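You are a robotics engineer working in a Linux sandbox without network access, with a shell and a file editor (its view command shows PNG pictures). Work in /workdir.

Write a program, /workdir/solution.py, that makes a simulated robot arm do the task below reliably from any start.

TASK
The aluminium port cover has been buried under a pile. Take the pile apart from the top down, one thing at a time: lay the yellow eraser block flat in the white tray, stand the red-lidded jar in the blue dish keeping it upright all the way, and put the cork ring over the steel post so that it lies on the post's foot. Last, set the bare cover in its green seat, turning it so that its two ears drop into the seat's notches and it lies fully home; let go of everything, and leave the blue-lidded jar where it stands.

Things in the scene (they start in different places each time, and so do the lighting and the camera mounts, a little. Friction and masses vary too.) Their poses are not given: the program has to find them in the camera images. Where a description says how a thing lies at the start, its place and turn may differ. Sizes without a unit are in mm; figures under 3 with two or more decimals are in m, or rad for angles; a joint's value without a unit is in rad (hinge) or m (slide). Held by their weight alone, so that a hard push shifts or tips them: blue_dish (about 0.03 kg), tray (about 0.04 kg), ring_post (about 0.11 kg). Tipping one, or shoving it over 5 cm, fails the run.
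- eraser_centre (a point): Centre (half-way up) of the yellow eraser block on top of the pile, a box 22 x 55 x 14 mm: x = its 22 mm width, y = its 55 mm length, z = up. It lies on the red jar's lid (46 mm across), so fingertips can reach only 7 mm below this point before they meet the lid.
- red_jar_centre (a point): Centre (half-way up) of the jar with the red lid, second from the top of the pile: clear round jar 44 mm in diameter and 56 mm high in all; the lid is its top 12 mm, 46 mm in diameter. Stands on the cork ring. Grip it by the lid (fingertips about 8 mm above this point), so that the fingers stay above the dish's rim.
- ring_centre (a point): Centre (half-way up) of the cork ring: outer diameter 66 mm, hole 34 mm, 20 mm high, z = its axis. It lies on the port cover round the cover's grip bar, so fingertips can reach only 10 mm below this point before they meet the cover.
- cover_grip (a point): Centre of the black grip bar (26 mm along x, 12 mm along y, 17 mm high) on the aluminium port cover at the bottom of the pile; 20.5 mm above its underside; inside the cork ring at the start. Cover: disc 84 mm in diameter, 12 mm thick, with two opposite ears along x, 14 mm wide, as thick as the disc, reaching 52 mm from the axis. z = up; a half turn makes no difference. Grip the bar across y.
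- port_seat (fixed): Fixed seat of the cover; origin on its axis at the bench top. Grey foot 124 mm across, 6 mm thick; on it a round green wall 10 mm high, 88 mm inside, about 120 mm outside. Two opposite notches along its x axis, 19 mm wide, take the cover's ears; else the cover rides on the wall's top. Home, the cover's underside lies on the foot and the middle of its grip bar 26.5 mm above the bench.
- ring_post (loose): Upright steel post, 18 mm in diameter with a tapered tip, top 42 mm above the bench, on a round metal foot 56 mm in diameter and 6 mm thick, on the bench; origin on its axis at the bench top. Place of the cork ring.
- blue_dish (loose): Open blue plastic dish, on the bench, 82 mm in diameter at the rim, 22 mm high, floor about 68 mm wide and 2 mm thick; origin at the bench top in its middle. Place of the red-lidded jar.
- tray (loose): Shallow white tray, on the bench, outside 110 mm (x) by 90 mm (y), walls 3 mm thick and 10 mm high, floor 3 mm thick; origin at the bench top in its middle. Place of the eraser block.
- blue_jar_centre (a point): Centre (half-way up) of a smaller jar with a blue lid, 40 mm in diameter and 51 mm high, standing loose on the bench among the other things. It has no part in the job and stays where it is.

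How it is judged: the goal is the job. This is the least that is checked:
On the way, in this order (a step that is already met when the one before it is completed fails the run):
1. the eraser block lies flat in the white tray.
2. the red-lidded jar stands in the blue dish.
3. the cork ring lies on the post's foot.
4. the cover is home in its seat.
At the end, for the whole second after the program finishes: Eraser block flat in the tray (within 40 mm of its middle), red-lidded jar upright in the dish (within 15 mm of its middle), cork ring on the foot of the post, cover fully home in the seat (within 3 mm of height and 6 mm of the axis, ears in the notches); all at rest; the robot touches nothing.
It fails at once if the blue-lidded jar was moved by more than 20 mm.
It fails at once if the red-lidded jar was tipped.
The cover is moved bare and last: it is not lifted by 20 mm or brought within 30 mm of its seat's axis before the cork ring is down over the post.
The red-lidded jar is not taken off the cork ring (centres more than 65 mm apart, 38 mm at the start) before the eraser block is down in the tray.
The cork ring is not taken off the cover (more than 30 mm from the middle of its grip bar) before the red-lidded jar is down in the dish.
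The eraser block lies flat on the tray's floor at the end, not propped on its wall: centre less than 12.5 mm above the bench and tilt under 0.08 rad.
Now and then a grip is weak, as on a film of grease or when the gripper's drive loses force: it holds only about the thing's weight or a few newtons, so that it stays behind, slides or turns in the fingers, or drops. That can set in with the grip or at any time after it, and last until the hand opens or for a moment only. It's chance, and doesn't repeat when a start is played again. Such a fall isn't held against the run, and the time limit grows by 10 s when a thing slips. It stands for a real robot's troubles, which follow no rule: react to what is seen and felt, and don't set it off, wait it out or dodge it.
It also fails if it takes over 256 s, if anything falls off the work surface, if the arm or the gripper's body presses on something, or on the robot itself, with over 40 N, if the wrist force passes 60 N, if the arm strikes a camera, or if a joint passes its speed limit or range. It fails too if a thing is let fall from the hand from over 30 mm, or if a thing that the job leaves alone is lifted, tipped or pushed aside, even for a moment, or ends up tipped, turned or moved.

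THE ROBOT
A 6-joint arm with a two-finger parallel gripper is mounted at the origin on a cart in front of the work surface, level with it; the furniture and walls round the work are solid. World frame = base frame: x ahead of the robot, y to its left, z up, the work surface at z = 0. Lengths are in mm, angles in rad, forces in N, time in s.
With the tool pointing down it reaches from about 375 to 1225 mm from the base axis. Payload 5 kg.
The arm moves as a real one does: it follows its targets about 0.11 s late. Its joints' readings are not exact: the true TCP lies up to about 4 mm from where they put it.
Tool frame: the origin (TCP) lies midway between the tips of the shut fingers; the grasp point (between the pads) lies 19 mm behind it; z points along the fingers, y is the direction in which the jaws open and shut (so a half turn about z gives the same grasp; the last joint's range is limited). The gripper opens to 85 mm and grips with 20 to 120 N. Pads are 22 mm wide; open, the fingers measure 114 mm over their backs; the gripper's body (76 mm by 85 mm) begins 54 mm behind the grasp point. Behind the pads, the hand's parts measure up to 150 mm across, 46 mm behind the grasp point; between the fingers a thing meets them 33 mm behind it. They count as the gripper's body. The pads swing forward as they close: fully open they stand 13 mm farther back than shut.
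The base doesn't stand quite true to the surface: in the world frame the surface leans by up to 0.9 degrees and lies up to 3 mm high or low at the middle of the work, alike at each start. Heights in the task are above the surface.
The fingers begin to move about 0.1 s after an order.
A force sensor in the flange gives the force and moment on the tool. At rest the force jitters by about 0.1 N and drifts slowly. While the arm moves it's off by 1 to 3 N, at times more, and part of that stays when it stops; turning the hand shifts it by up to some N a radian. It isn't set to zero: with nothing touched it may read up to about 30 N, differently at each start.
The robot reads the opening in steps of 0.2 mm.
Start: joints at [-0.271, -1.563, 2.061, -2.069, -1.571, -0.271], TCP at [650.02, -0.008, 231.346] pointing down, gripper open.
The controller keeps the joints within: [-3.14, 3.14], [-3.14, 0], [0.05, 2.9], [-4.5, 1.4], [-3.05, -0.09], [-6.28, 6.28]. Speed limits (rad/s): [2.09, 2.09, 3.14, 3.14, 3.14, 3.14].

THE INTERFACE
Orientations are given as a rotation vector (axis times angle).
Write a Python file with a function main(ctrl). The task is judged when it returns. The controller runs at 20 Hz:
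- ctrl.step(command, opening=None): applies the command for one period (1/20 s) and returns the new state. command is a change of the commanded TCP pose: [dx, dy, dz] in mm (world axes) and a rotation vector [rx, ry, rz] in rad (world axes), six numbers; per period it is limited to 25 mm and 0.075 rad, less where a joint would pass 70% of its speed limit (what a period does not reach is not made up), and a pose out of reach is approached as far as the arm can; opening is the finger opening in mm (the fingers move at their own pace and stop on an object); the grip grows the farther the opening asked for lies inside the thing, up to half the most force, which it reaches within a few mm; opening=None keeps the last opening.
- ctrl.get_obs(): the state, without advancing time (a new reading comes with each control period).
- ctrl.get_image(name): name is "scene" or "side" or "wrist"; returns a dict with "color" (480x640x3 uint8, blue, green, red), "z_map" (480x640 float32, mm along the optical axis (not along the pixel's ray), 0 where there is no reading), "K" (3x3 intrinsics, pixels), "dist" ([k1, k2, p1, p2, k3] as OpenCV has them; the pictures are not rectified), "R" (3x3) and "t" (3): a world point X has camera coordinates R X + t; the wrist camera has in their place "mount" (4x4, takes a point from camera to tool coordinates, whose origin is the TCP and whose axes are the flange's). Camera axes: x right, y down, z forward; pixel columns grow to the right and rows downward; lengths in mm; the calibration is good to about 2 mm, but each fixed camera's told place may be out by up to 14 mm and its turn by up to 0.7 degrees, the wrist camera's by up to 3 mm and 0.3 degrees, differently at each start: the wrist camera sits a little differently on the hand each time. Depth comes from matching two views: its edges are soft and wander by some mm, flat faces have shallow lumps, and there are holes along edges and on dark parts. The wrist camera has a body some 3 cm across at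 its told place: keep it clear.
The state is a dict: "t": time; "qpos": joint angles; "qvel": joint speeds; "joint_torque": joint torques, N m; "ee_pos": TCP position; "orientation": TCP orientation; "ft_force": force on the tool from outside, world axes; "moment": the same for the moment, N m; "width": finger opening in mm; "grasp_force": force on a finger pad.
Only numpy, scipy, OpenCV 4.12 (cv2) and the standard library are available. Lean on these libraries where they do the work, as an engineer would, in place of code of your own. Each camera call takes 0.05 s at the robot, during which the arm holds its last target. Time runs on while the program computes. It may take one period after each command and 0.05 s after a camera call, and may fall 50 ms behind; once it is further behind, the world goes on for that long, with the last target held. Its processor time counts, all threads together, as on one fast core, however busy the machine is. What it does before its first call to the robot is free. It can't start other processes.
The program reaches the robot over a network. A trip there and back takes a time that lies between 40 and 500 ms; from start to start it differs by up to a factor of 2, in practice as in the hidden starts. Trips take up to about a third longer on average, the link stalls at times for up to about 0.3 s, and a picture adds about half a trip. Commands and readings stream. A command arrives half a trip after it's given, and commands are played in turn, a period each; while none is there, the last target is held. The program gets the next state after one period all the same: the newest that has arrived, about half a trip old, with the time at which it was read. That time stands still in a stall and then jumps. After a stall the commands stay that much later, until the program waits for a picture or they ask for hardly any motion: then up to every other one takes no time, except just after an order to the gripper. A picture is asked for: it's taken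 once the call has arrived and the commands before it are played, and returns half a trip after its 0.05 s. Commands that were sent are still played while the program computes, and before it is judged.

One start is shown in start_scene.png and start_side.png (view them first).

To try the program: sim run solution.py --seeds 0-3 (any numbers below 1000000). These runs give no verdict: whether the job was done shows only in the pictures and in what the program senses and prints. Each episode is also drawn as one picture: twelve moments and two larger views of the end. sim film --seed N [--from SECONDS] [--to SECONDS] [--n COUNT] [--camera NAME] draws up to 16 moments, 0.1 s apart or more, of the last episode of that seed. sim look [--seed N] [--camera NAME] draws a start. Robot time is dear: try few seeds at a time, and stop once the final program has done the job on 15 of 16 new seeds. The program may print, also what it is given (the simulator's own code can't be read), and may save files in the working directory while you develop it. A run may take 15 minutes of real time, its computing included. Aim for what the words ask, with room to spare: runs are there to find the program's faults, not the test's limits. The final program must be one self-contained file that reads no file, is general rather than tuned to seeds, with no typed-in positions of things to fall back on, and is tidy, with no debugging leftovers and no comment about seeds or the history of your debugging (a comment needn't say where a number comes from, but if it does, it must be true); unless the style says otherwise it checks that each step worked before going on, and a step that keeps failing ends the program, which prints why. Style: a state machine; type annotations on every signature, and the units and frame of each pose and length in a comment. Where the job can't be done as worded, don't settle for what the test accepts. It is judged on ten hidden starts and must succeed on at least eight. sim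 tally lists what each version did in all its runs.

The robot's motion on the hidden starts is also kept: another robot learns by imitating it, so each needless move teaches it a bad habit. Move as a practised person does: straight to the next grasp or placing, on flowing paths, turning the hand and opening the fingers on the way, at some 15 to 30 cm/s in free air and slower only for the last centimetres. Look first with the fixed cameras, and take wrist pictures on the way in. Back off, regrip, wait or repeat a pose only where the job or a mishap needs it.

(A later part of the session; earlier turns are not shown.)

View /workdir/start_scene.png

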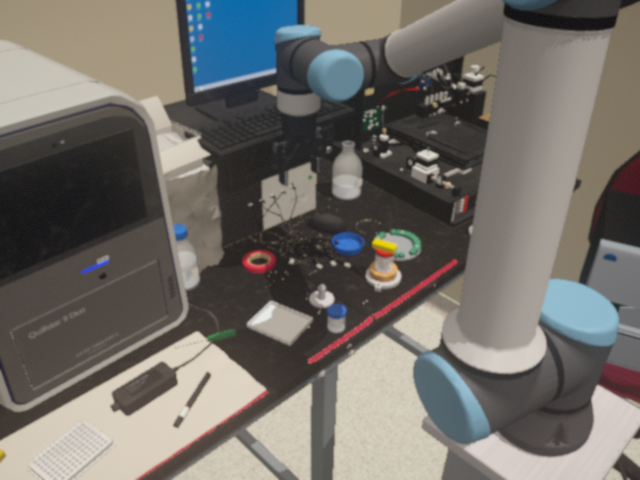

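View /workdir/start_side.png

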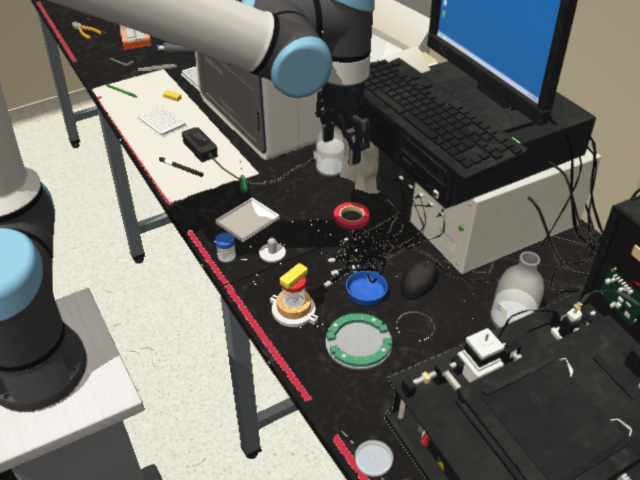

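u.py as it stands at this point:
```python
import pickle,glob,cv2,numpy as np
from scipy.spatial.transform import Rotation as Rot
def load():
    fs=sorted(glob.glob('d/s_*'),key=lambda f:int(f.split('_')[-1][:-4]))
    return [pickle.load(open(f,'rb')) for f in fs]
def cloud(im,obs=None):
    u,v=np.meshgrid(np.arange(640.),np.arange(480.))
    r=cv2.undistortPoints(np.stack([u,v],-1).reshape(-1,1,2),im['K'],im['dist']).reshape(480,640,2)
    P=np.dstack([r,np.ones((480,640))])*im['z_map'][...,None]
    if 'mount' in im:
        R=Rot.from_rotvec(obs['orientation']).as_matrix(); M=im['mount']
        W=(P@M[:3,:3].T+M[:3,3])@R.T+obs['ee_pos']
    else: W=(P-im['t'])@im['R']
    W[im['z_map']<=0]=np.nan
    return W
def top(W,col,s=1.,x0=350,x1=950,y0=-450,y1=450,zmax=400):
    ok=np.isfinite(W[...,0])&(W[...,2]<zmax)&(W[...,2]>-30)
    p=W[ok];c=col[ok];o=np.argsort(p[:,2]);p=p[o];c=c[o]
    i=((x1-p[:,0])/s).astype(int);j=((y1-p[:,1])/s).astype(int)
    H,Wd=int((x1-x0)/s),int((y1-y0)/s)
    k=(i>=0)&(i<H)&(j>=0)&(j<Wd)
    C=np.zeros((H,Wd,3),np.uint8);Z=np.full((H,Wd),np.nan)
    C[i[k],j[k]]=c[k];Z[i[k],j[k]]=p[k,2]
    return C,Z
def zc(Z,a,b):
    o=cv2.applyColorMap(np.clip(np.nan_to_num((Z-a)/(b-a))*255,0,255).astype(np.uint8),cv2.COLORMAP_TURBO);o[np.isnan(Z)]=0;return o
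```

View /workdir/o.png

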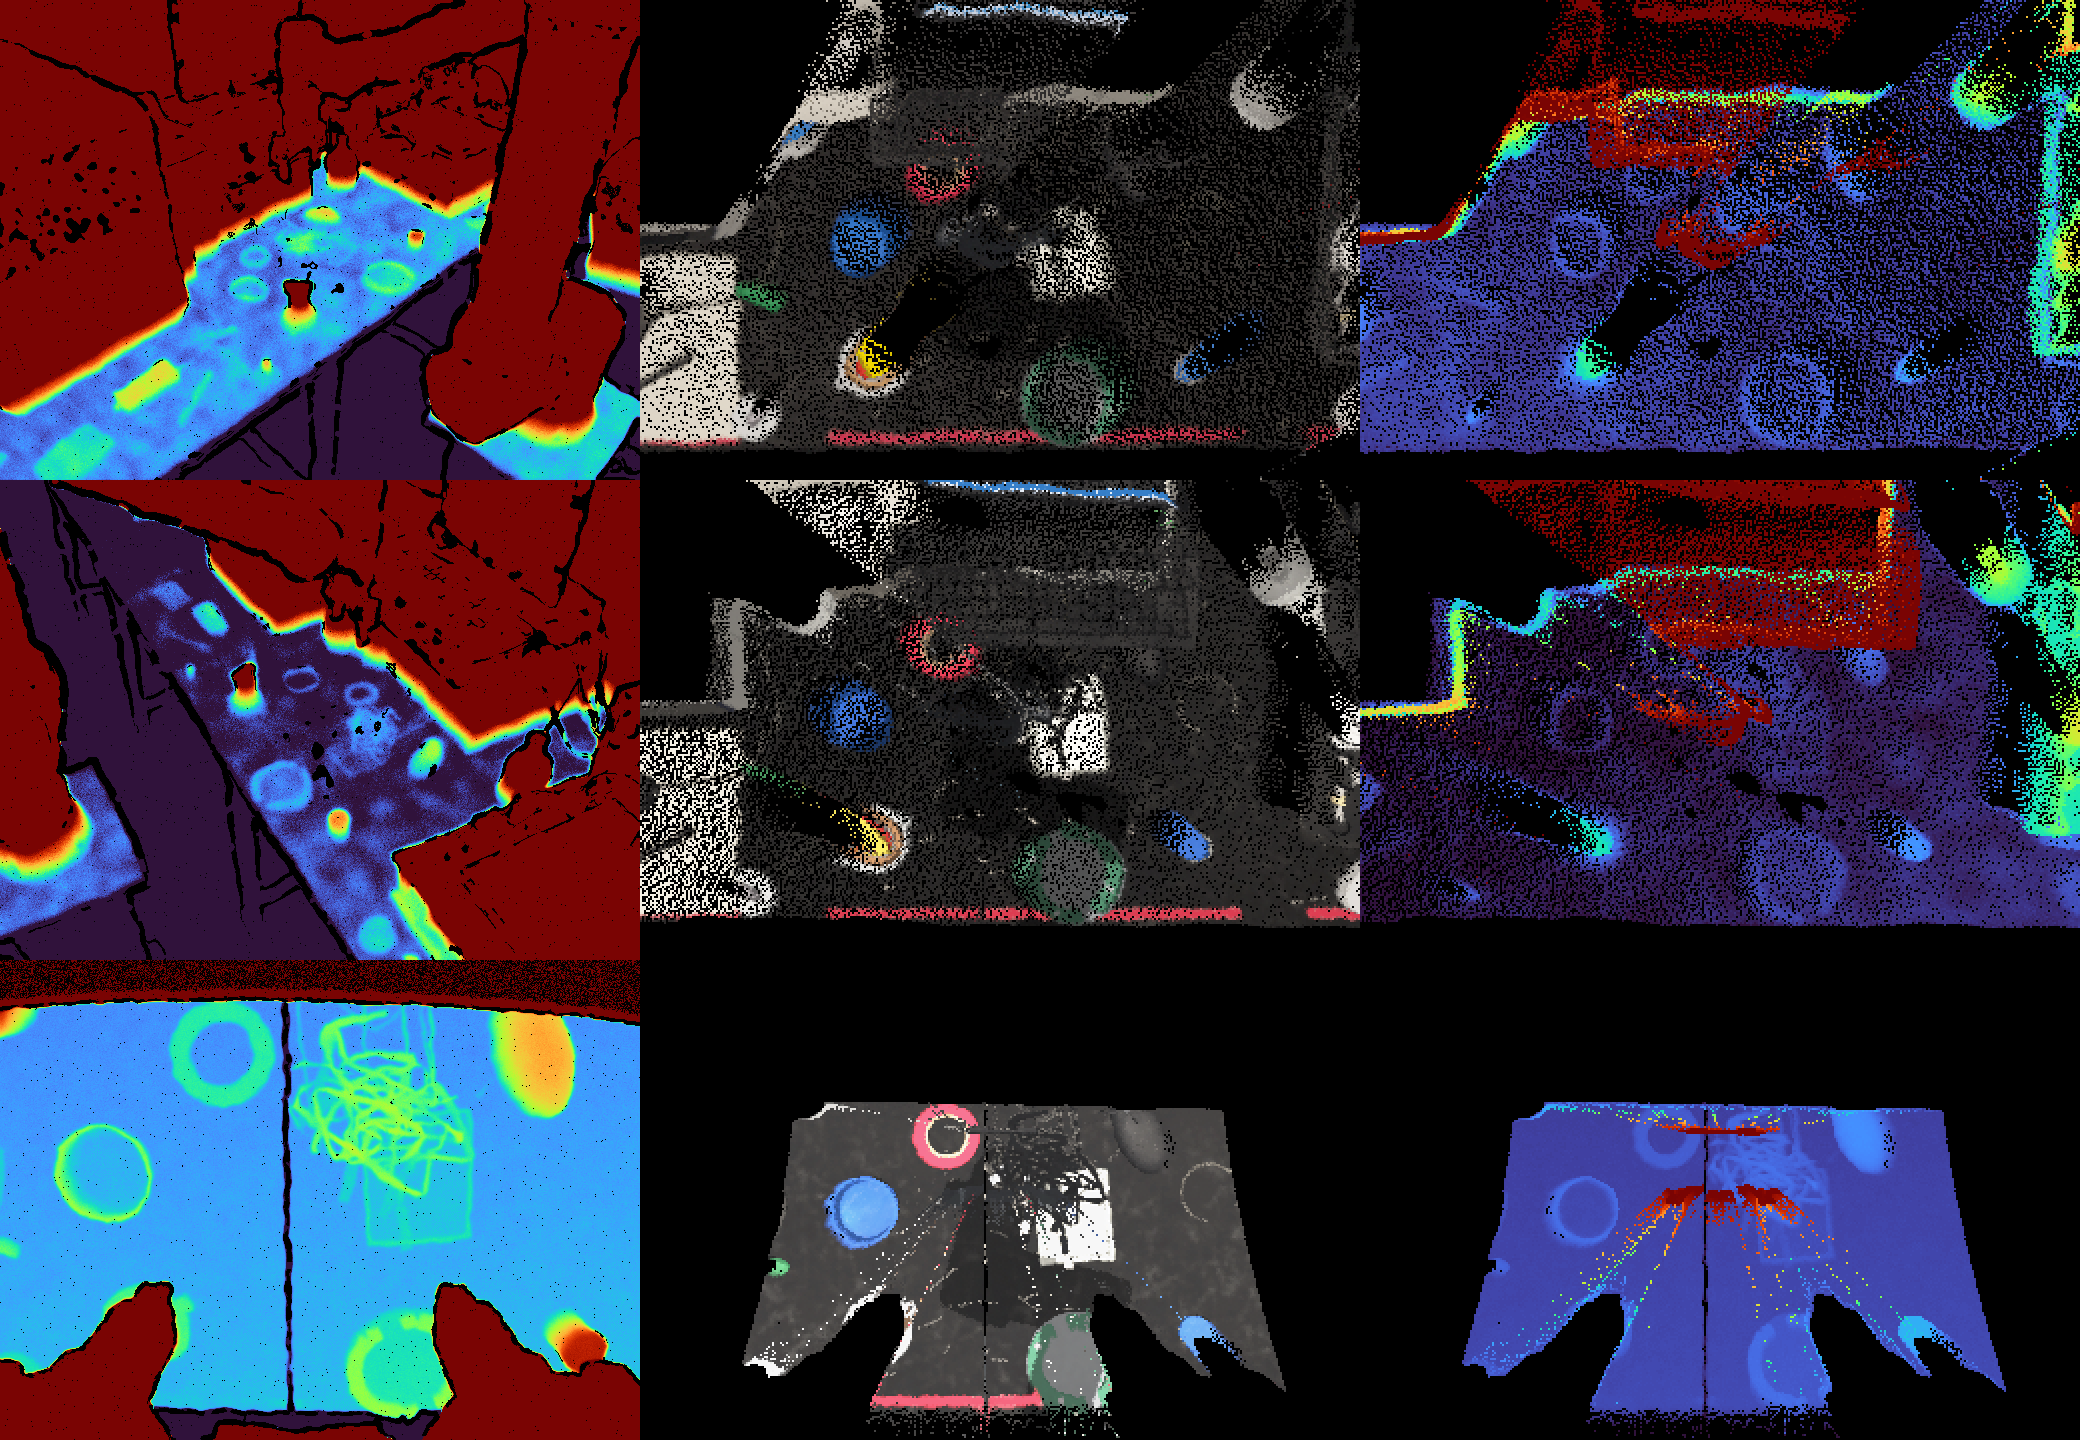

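```bash
cd /workdir; cat > v3.py <<'E'
from u import *
D=load()
def plane(W):
    p=W.reshape(-1,3);p=p[np.isfinite(p[:,0])]
    p=p[(p[:,0]>450)&(p[:,0]<730)&(abs(p[:,1])<330)&(abs(p[:,2])<35)]
    A=np.c_[p[:,0]-570,p[:,1],np.ones(len(p))];k=abs(p[:,2]-np.median(p[:,2]))<8
    for t in (6,4,3,2.5):
        c=np.linalg.lstsq(A[k],p[k,2],rcond=None)[0];k=abs(A@c-p[:,2])<t
    return c,np.std((A@c-p[:,2])[k])
np.set_printoptions(precision=4,suppress=True)
for d in D:
    print(*[plane(cloud(d[n],d['obs']))[0] for n in ['scene','side','wrist']])
Zs=[]
for d in D:
  for n in ['scene','side']:
    W=cloud(d[n]);W[...,2]-=plane(W)[0][2]
    Zs.append(top(W,d[n]['color'],s=20,x0=400,x1=900,y0=-500,y1=500,zmax=450)[1])
Z=np.fmax(np.nanmedian(Zs[0::2],0),np.nanmedian(Zs[1::2],0))
print('    '+' '.join('%3d'%((490-20*j)/10) for j in range(50)))
for i,r in enumerate(Z): print(890-20*i,' '.join('%3d'%v if v==v else '  .' for v in r))
E
python3 v3.py 2>/dev/null
cat > t1.py <<'E'
import numpy as np, pickle
def main(ctrl):
    ctrl.get_image('side')
    p=ctrl.get_obs()['ee_pos'].copy(); log=[]
    def st(d,op=None):
        nonlocal p
        p=p+d; o=ctrl.step([*d,0,0,0],op); log.append((p.copy(),o)); return o
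    def go(g,T,op=None):
        a=p.copy(); n=int(T*20)
        for i in range(1,n+1):
            s=i/n; s=s**3*(10-15*s+6*s*s); st(a+(np.array(g)-a)*s-p,op)
    go([540,-70,80],1.2,0)
    for i in range(4): st(np.zeros(3))
    im=ctrl.get_image('wrist'); o=ctrl.get_obs()
    go([540,-70,8],1)
    for i in range(10): o2=st(np.zeros(3))
    f0=o2['ft_force']
    for k in range(30):
        st(np.array([0,0,-.5]))
        for i in range(9): o2=st(np.zeros(3))
        print(p[2].round(2),o2['ee_pos'].round(2),(o2['ft_force']-f0).round(1))
        if (o2['ft_force']-f0)[2]>22: break
    go([540,-70,80],1)
    pickle.dump((log,im,o),open('d/t1.pkl','wb'))
    for c,o in log[:34]: print(round(o['t'],3),c.round(1),o['ee_pos'].round(1),o['width'],o['ft_force'].round(1))
E
sim run t1.py --seeds 0-0
```

```text
[-0.0104  0.0127 -4.8933] [-0.0211  0.0049 -7.3731] [-0.0143 -0.0001  1.0738]
[-0.0127 -0.0044 -0.8811] [ -0.0092  -0.0068 -14.1102] [-0.0137 -0.0014  1.8703]
[ -0.016    0.0046 -14.49  ] [-0.0199 -0.0031 -6.7125] [-0.0154 -0.0039 -0.6031]
[ -0.0149   0.0086 -17.2136] [-0.0081  0.0097  5.5224] [-0.0139 -0.0062 -2.2951]
[-0.0173  0.0024  2.4351] [-0.0222  0.0051 -5.9596] [-0.0157 -0.0038 -0.5008]
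[-0.014   0.002  -0.1746] [-0.0102  0.0058  4.8357] [-0.0134 -0.0048 -1.1805]
[-0.0112  0.0014  8.6415] [-0.0038  0.0027  8.4069] [-0.0163 -0.0023  1.271 ]
[ -0.0131   0.0028 -13.007 ] [-0.0114  0.0003 -0.2515] [-0.0171 -0.006   0.8271]
[-0.0059 -0.0042  4.6049] [-0.0148 -0.0051 -3.9312] [-0.0141 -0.0065 -1.0372]
[-0.013   0.0091 -4.2812] [-0.0097  0.0086 -4.4591] [-0.0115 -0.0047 -1.0274]
[-0.0049  0.0026  2.5047] [-0.0054  0.0032  5.5273] [-0.0143 -0.0017 -0.993 ]
[-0.0222  0.0012 -5.3417] [-0.0105  0.0029 12.0986] [-0.0158 -0.008  -1.95  ]
     49  47  45  43  41  39  37  35  33  31  29  27  25  23  21  19  17  15  13  11   9   7   5   3   1  -1  -3  -5  -7  -9 -11 -13 -15 -17 -19 -21 -23 -25 -27 -29 -31 -33 -35 -37 -39 -41 -43 -45 -47 -49
890   .   .   .   .   .   .   .   . 379 360 360 449 423 404 373 350 324 327 325 328 384 383 383 382 385 385 393 423 414 443 447 445 449 449 449 449 449  55  36  86  87  85 214 189 188 281 324 331 330 244
870   .   .   .   .   .   .   .   .   .   .   . 369 421 382 335 318 322 326 328 328 327 326 326 326 327 326 325 326 326 326 327 389 438 326 326 326 325 324  47 109 138 175 146 150 154 242 243 328 329 187
850   .   .   .   .   .   .   .   .   .   .   . 435 405 367 361 327 324 329 331 331 329 329 329 330 330 330 328 329 330 332 338 329 328 329 329 329 329 328  61  95 142 160 152 146 253 249 183 153 159 152
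830   .   .   .   .   .   .   .   .   .   .   . 438 396 333 384 408 330 329 331 331 330 330 329 331 332 332 331 331 332 342 328 329 329 329 329 328 328 323  42 116 139 156 153 147 122 108 122 140 159 155
810   .   .   .   .   .   .  -2  17  74   . 443 417 341 321 321 320 324 336 337 329 330 330 330 331 330 331 331 330 346 337 329 329 328 328 327 328 328 324   1 106 124 150 152 126 101 114 125 144 156 154
790   .   .   .   .   .   .   4  26  84 101 424 412 335 312 309 308 318 326 341 342 329 329 329 329 330 329 329 335 343 327 327 328 327 328 328 327 327 323   2  20 113 119 118 105 101 101 114 136 141 156
770   .   .   .   .   .   .   4  48 155 142 427 347 155 141 124 132 318 325 328 340 338 332 329 328 328 328 330 343 329 328 327 328 328 327 332 331 326 322 281   1  10  94  58  78 100 103 113 115 138 157
750   .   .   .   .   .   .   7  29 158 441 367 298 106 107 118 119 160 324 326 326 327 365 329 327 326 329 364 327 328 328 326 327 330 334 334 331 325 319 152   1   3  23  31  73  99 103 112 114 117 158
730   .   .   .   .   .   .   8  28 448 435 343 120  23 107  66   5   4 320 319 319 319 323 368 348 323 393 332 321 320 321 320 334 337 323 330 327 320 317   2   1   3  21  27  68  96 109 111 109 118 165
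710   .   .   .   .   .   .  11  31 442 402 170   4   3   4   4   5   5   4   6 105  15  94 283 373 412 385  21 133 245 239 332 324 134  34  34  24   8   4   3   2   4  16  23  67  99 113 119 121 127 164
690  -4   .   3  12   8   2   8 429 446 342 173   5   3   4   5   9  10   9   7 201 114 196 315 434 437 443 414 142 248 237 255   9  23  28  29  12   3   3   3   2   2  14  32  43 100 125 129 132 144 168
670 273 433 448 411 190 337 442 449 443 206 201   9   8   6  12  13  11  23 227 282 293 332 438 447 314 425 449 390 340 318  11   8   5  11   7   4   7   2   3   3   2  13  31  68 103 142 149 160 159 169
650 449 449 449 449 449 449 449 449 233 231 218   9  10   8  13  21  26  28  12 285 323 344 449 435 330 356 449 448 343 162  12   9   4   3   4   5   8   2   2   4   3  16  32  71 101 150 166 172 166 170
630 449 425 444 434 411 259 233 242 234 115   6   6   7   7  20  17  27  14  12  10 309 344 449 449 390 409 449 399 301  11   9   8   5  21  28   8  11   7   5   8   6  17  36  74 103 153 172 175 169 170
610 198   8 106  12 114 225 121   8   8   6   6   5   5   6  11  11  15  27  13   5   6   5 447 449 449 441 449  17  13   7   6  16   3  23  18  10   9   7   7   9   5  18  32  77  97 127 166 170 166 170
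590  20  18  18  13  10   9  11   9  14  15  10   7   7   6   7   9  15  13  13  11   9   4   4   4 449 395 442 446   9   5   7   5  10   6   9  12   9  11   7   9   8  23  39  77 102 121 136 129 138 173
570  31  32  31  27  15   9  10 276  15  15  15  12   9   6   8  10  12   7  10   7  11  14   5   4   4   8   7   8   7   3   5   4   6   5  14  15   7   7   7   7   7  24  36  83 101 124 134 131 142 172
550  37  35  35  30  11  10  10  16  16  15  19  11  28  35   7   7   9   9   8   5  10  13   9   7   6   6   8   6   4   3   4   7   7  20  13   8   5   7   9   8   7  20  49  86 100 119 132 126 136 170
530  37  35  35  31  10   9   9   9   9   9 164   6   7   9   7  16  13  13  10  10   7   8   6   5  15   6   6   6   5   4   5   6   6   7   9   6   6   7   8   8   8  17  38  89 103 118 121 113 104 128
510  37  34  32  11  11  12  10  11  16  10   9  18  10  12   9  11  62 236  19  14  16   9   8  10  21  20   9  11   6   6   6   7   8   6   6  11  10  12  13  10   8   6   9  86 104 123 125 114 102 100
490   9   9  10  12  14  16  11  14  15  15  15  16  18  18  14  12  10  12  58  17  10  13   7  10   9   7  10  16  21   8   7   7   7   6   5  10   8   9  12  11   8   7   3   6  59 109 117  98  97  99
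470  12  11  13  14  12   8   9  14  16  16  15  19  13  17  15  14  12  14  15   9  10  12   8   9  14   6   8   7   7   6   7   7   8   8   5  10  12   8   6   9  10   6   5   6   6  14  24  25  29  29
450  14  15  15  11   8   8   8  11  15  11  32  20  13  16  14  11   9  11  14  11   8   8   9   8   6   6   6   6   8   7   9  10   8   6   5  11  11  10   8   8   7   8   6   5   5   8  17  17  17  11
430  16  11   9   8   7   9   9  12  12   8  11  10  11  16  14  10   9  11  10   8   7   8   6   7   7   7   6   7   7   7   7   8   6   5   5   6   8  12   9   7   8   5   4   5   5  11  19  19  22  36
410  11  10   9   9   7   7  10  13  12   8   9   8   9   9   7   9   8   7   8   8   7   7   8  10   8   7   7   7   6   6   6   7   6   6   6   7   8   8   8   6   7   6   4   5   6  12  22  33  95 226
seed 0: ran (15.1 s)
  peaks (forces smoothed over 0.04 s; joint_speed as a share of its limit): {'wrist_N': 32.67, 'joint_speed': 0.16}
  printed:
    7.5 [540.02 -70.01   7.83] [-0.5  0.3  0.2]
    7.0 [540.  -70.    7.5] [-0.5  0.1  0.1]
    6.5 [540.02 -70.01   6.83] [-0.4  0.4 -0.1]
    6.0 [540.02 -70.01   6.33] [-0.4  0.4 -0.1]
    5.5 [540.   -70.     5.63] [-0.1  0.5  0.1]
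    5.0 [540.01 -70.01   5.17] [0.1 0.5 0.1]
    4.5 [540.   -70.     4.59] [0.1 0.4 0.1]
    4.0 [540.02 -70.01   4.37] [-0.   0.3  0.4]
    3.5 [540.01 -70.01   3.73] [ 0.1 -0.1  0.2]
    3.0 [540.   -70.     3.17] [-0.1  0.4  0.2]
    2.5 [540. -70.   3.] [-0.3  0.3  0.5]
    2.0 [540.   -70.     2.13] [0.1 0.1 0.6]
    1.5 [540.01 -70.01   1.7 ] [-0.2 -0.3  0.5]
    1.0 [540.   -70.01   1.15] [-0.2  0.2  0.7]
    0.5 [540.02 -70.01   0.9 ] [-0.3  0.3  0.5]
    0.0 [ 5.4002e+02 -7.0010e+01  4.0000e-01] [-0.2  0.2  0.5]
    -0.5 [ 5.4008e+02 -7.0060e+01 -3.0000e-02] [-11.    4.3  25.2]
    0.433 [ 6.499e+02 -1.000e-01  2.312e+02] [650.   -0.  231.3] 85.47 [  6.5  12.3 -20.7]
    0.475 [ 6.495e+02 -4.000e-01  2.306e+02] [650.   -0.  231.3] 85.47 [  6.6  12.2 -20.8]
    0.525 [648.3  -1.1 228.9] [650.   -0.  231.3] 85.47 [  6.5  12.3 -20.8]
    0.575 [646.1  -2.5 226. ] [650.   -0.  231.3] 85.47 [  6.6  12.3 -20.8]
    0.608 [642.9  -4.5 221.6] [650.   -0.  231.3] 85.47 [  6.7  12.4 -20.4]
    0.658 [638.6  -7.3 215.7] [650.   -0.  231.3] 85.47 [  6.4  12.3 -20.6]
    0.708 [633.3 -10.7 208.3] [650.   -0.  231.3] 85.47 [  6.5  12.2 -20.6]
    0.75 [626.9 -14.7 199.6] [650.   -0.  231.3] 85.47 [  6.7  12.4 -20.4]
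    0.8 [619.7 -19.3 189.7] [650.   -0.  231.3] 85.47 [  6.5  12.4 -20.4]
    0.85 [611.9 -24.3 178.9] [ 6.500e+02 -1.000e-01  2.313e+02] 85.47 [  6.7  12.2 -20.5]
    0.925 [603.6 -29.6 167.4] [ 6.497e+02 -3.000e-01  2.309e+02] 76.59 [  7.   12.4 -20.6]
    0.975 [595.  -35.  155.7] [649.   -0.7 230. ] 69.70800000000001 [  6.8  12.8 -20.2]
    1.05 [586.5 -40.4 143.9] [646.6  -2.3 226.5] 59.052 [  7.  13. -20.]
    1.1 [578.1 -45.7 132.5] [643.8  -4.2 222.7] 51.504 [  7.3  13.  -20. ]
    1.15 [570.3 -50.7 121.7] [640.   -6.7 217.4] 43.956 [  7.7  12.9 -19.8]
    1.167 [563.1 -55.3 111.8] [638.5  -7.7 215.3] 41.292 [  7.4  13.  -20. ]
    1.217 [556.7 -59.3 103. ] [633.3 -11.  208.1] 33.522000000000006 [  8.3  13.3 -20.5]
    1.267 [551.4 -62.8  95.7] [627.1 -15.  199.5] 25.53 [  6.7  13.2 -19.8]
    1.358 [547.1 -65.5  89.8] [613.7 -23.6 181. ] 10.878 [  6.7  14.7 -21.2]
    1.408 [543.9 -67.5  85.4] [605.6 -28.7 169.8] 3.33 [  6.5  13.9 -20.9]
    1.458 [541.8 -68.9  82.4] [597.2 -34.  158.2] 0.222 [  6.9  12.2 -21.2]
    1.508 [540.6 -69.6  80.8] [588.8 -39.4 146.6] 0.0 [  7.3  12.8 -21.2]
    1.558 [540.1 -70.   80.1] [580.5 -44.6 135.2] 0.0 [  5.3  13.1 -20.6]
    1.6 [540. -70.  80.] [573.9 -48.7 126.2] 0.0 [  6.4  13.5 -20.9]
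    1.608 [540. -70.  80.] [572.6 -49.5 124.4] 0.0 [  6.3  13.5 -20.5]
    1.658 [540. -70.  80.] [565.3 -54.1 114.5] 0.0 [  6.3  12.5 -20.9]
    1.708 [540. -70.  80.] [558.8 -58.1 105.6] 0.0 [  6.6  12.5 -21.5]
    1.742 [540. -70.  80.] [554.9 -60.5 100.4] 0.0 [  6.8  12.7 -21.3]
    2.383 [540.  -70.   79.9] [540. -70.  80.] 0.0 [  6.4  13.  -21.3]
    2.433 [540.  -70.   79.4] [540. -70.  80.] 0.0 [  6.3  12.9 -21.2]
    2.475 [540.  -70.   78.1] [540. -70.  80.] 0.0 [  6.4  12.9 -21.4]
    2.508 [540.  -70.   75.8] [540. -70.  80.] 0.0 [  6.3  13.  -21.3]
    2.558 [540.  -70.   72.5] [540. -70.  80.] 0.0 [  6.4  13.  -21.1]
    2.608 [540.  -70.   68.3] [540. -70.  80.] 0.0 [  6.6  13.  -21.3]
seed 0 drawn, picture: /workdir/pics/film_14_0.png
1 run
```

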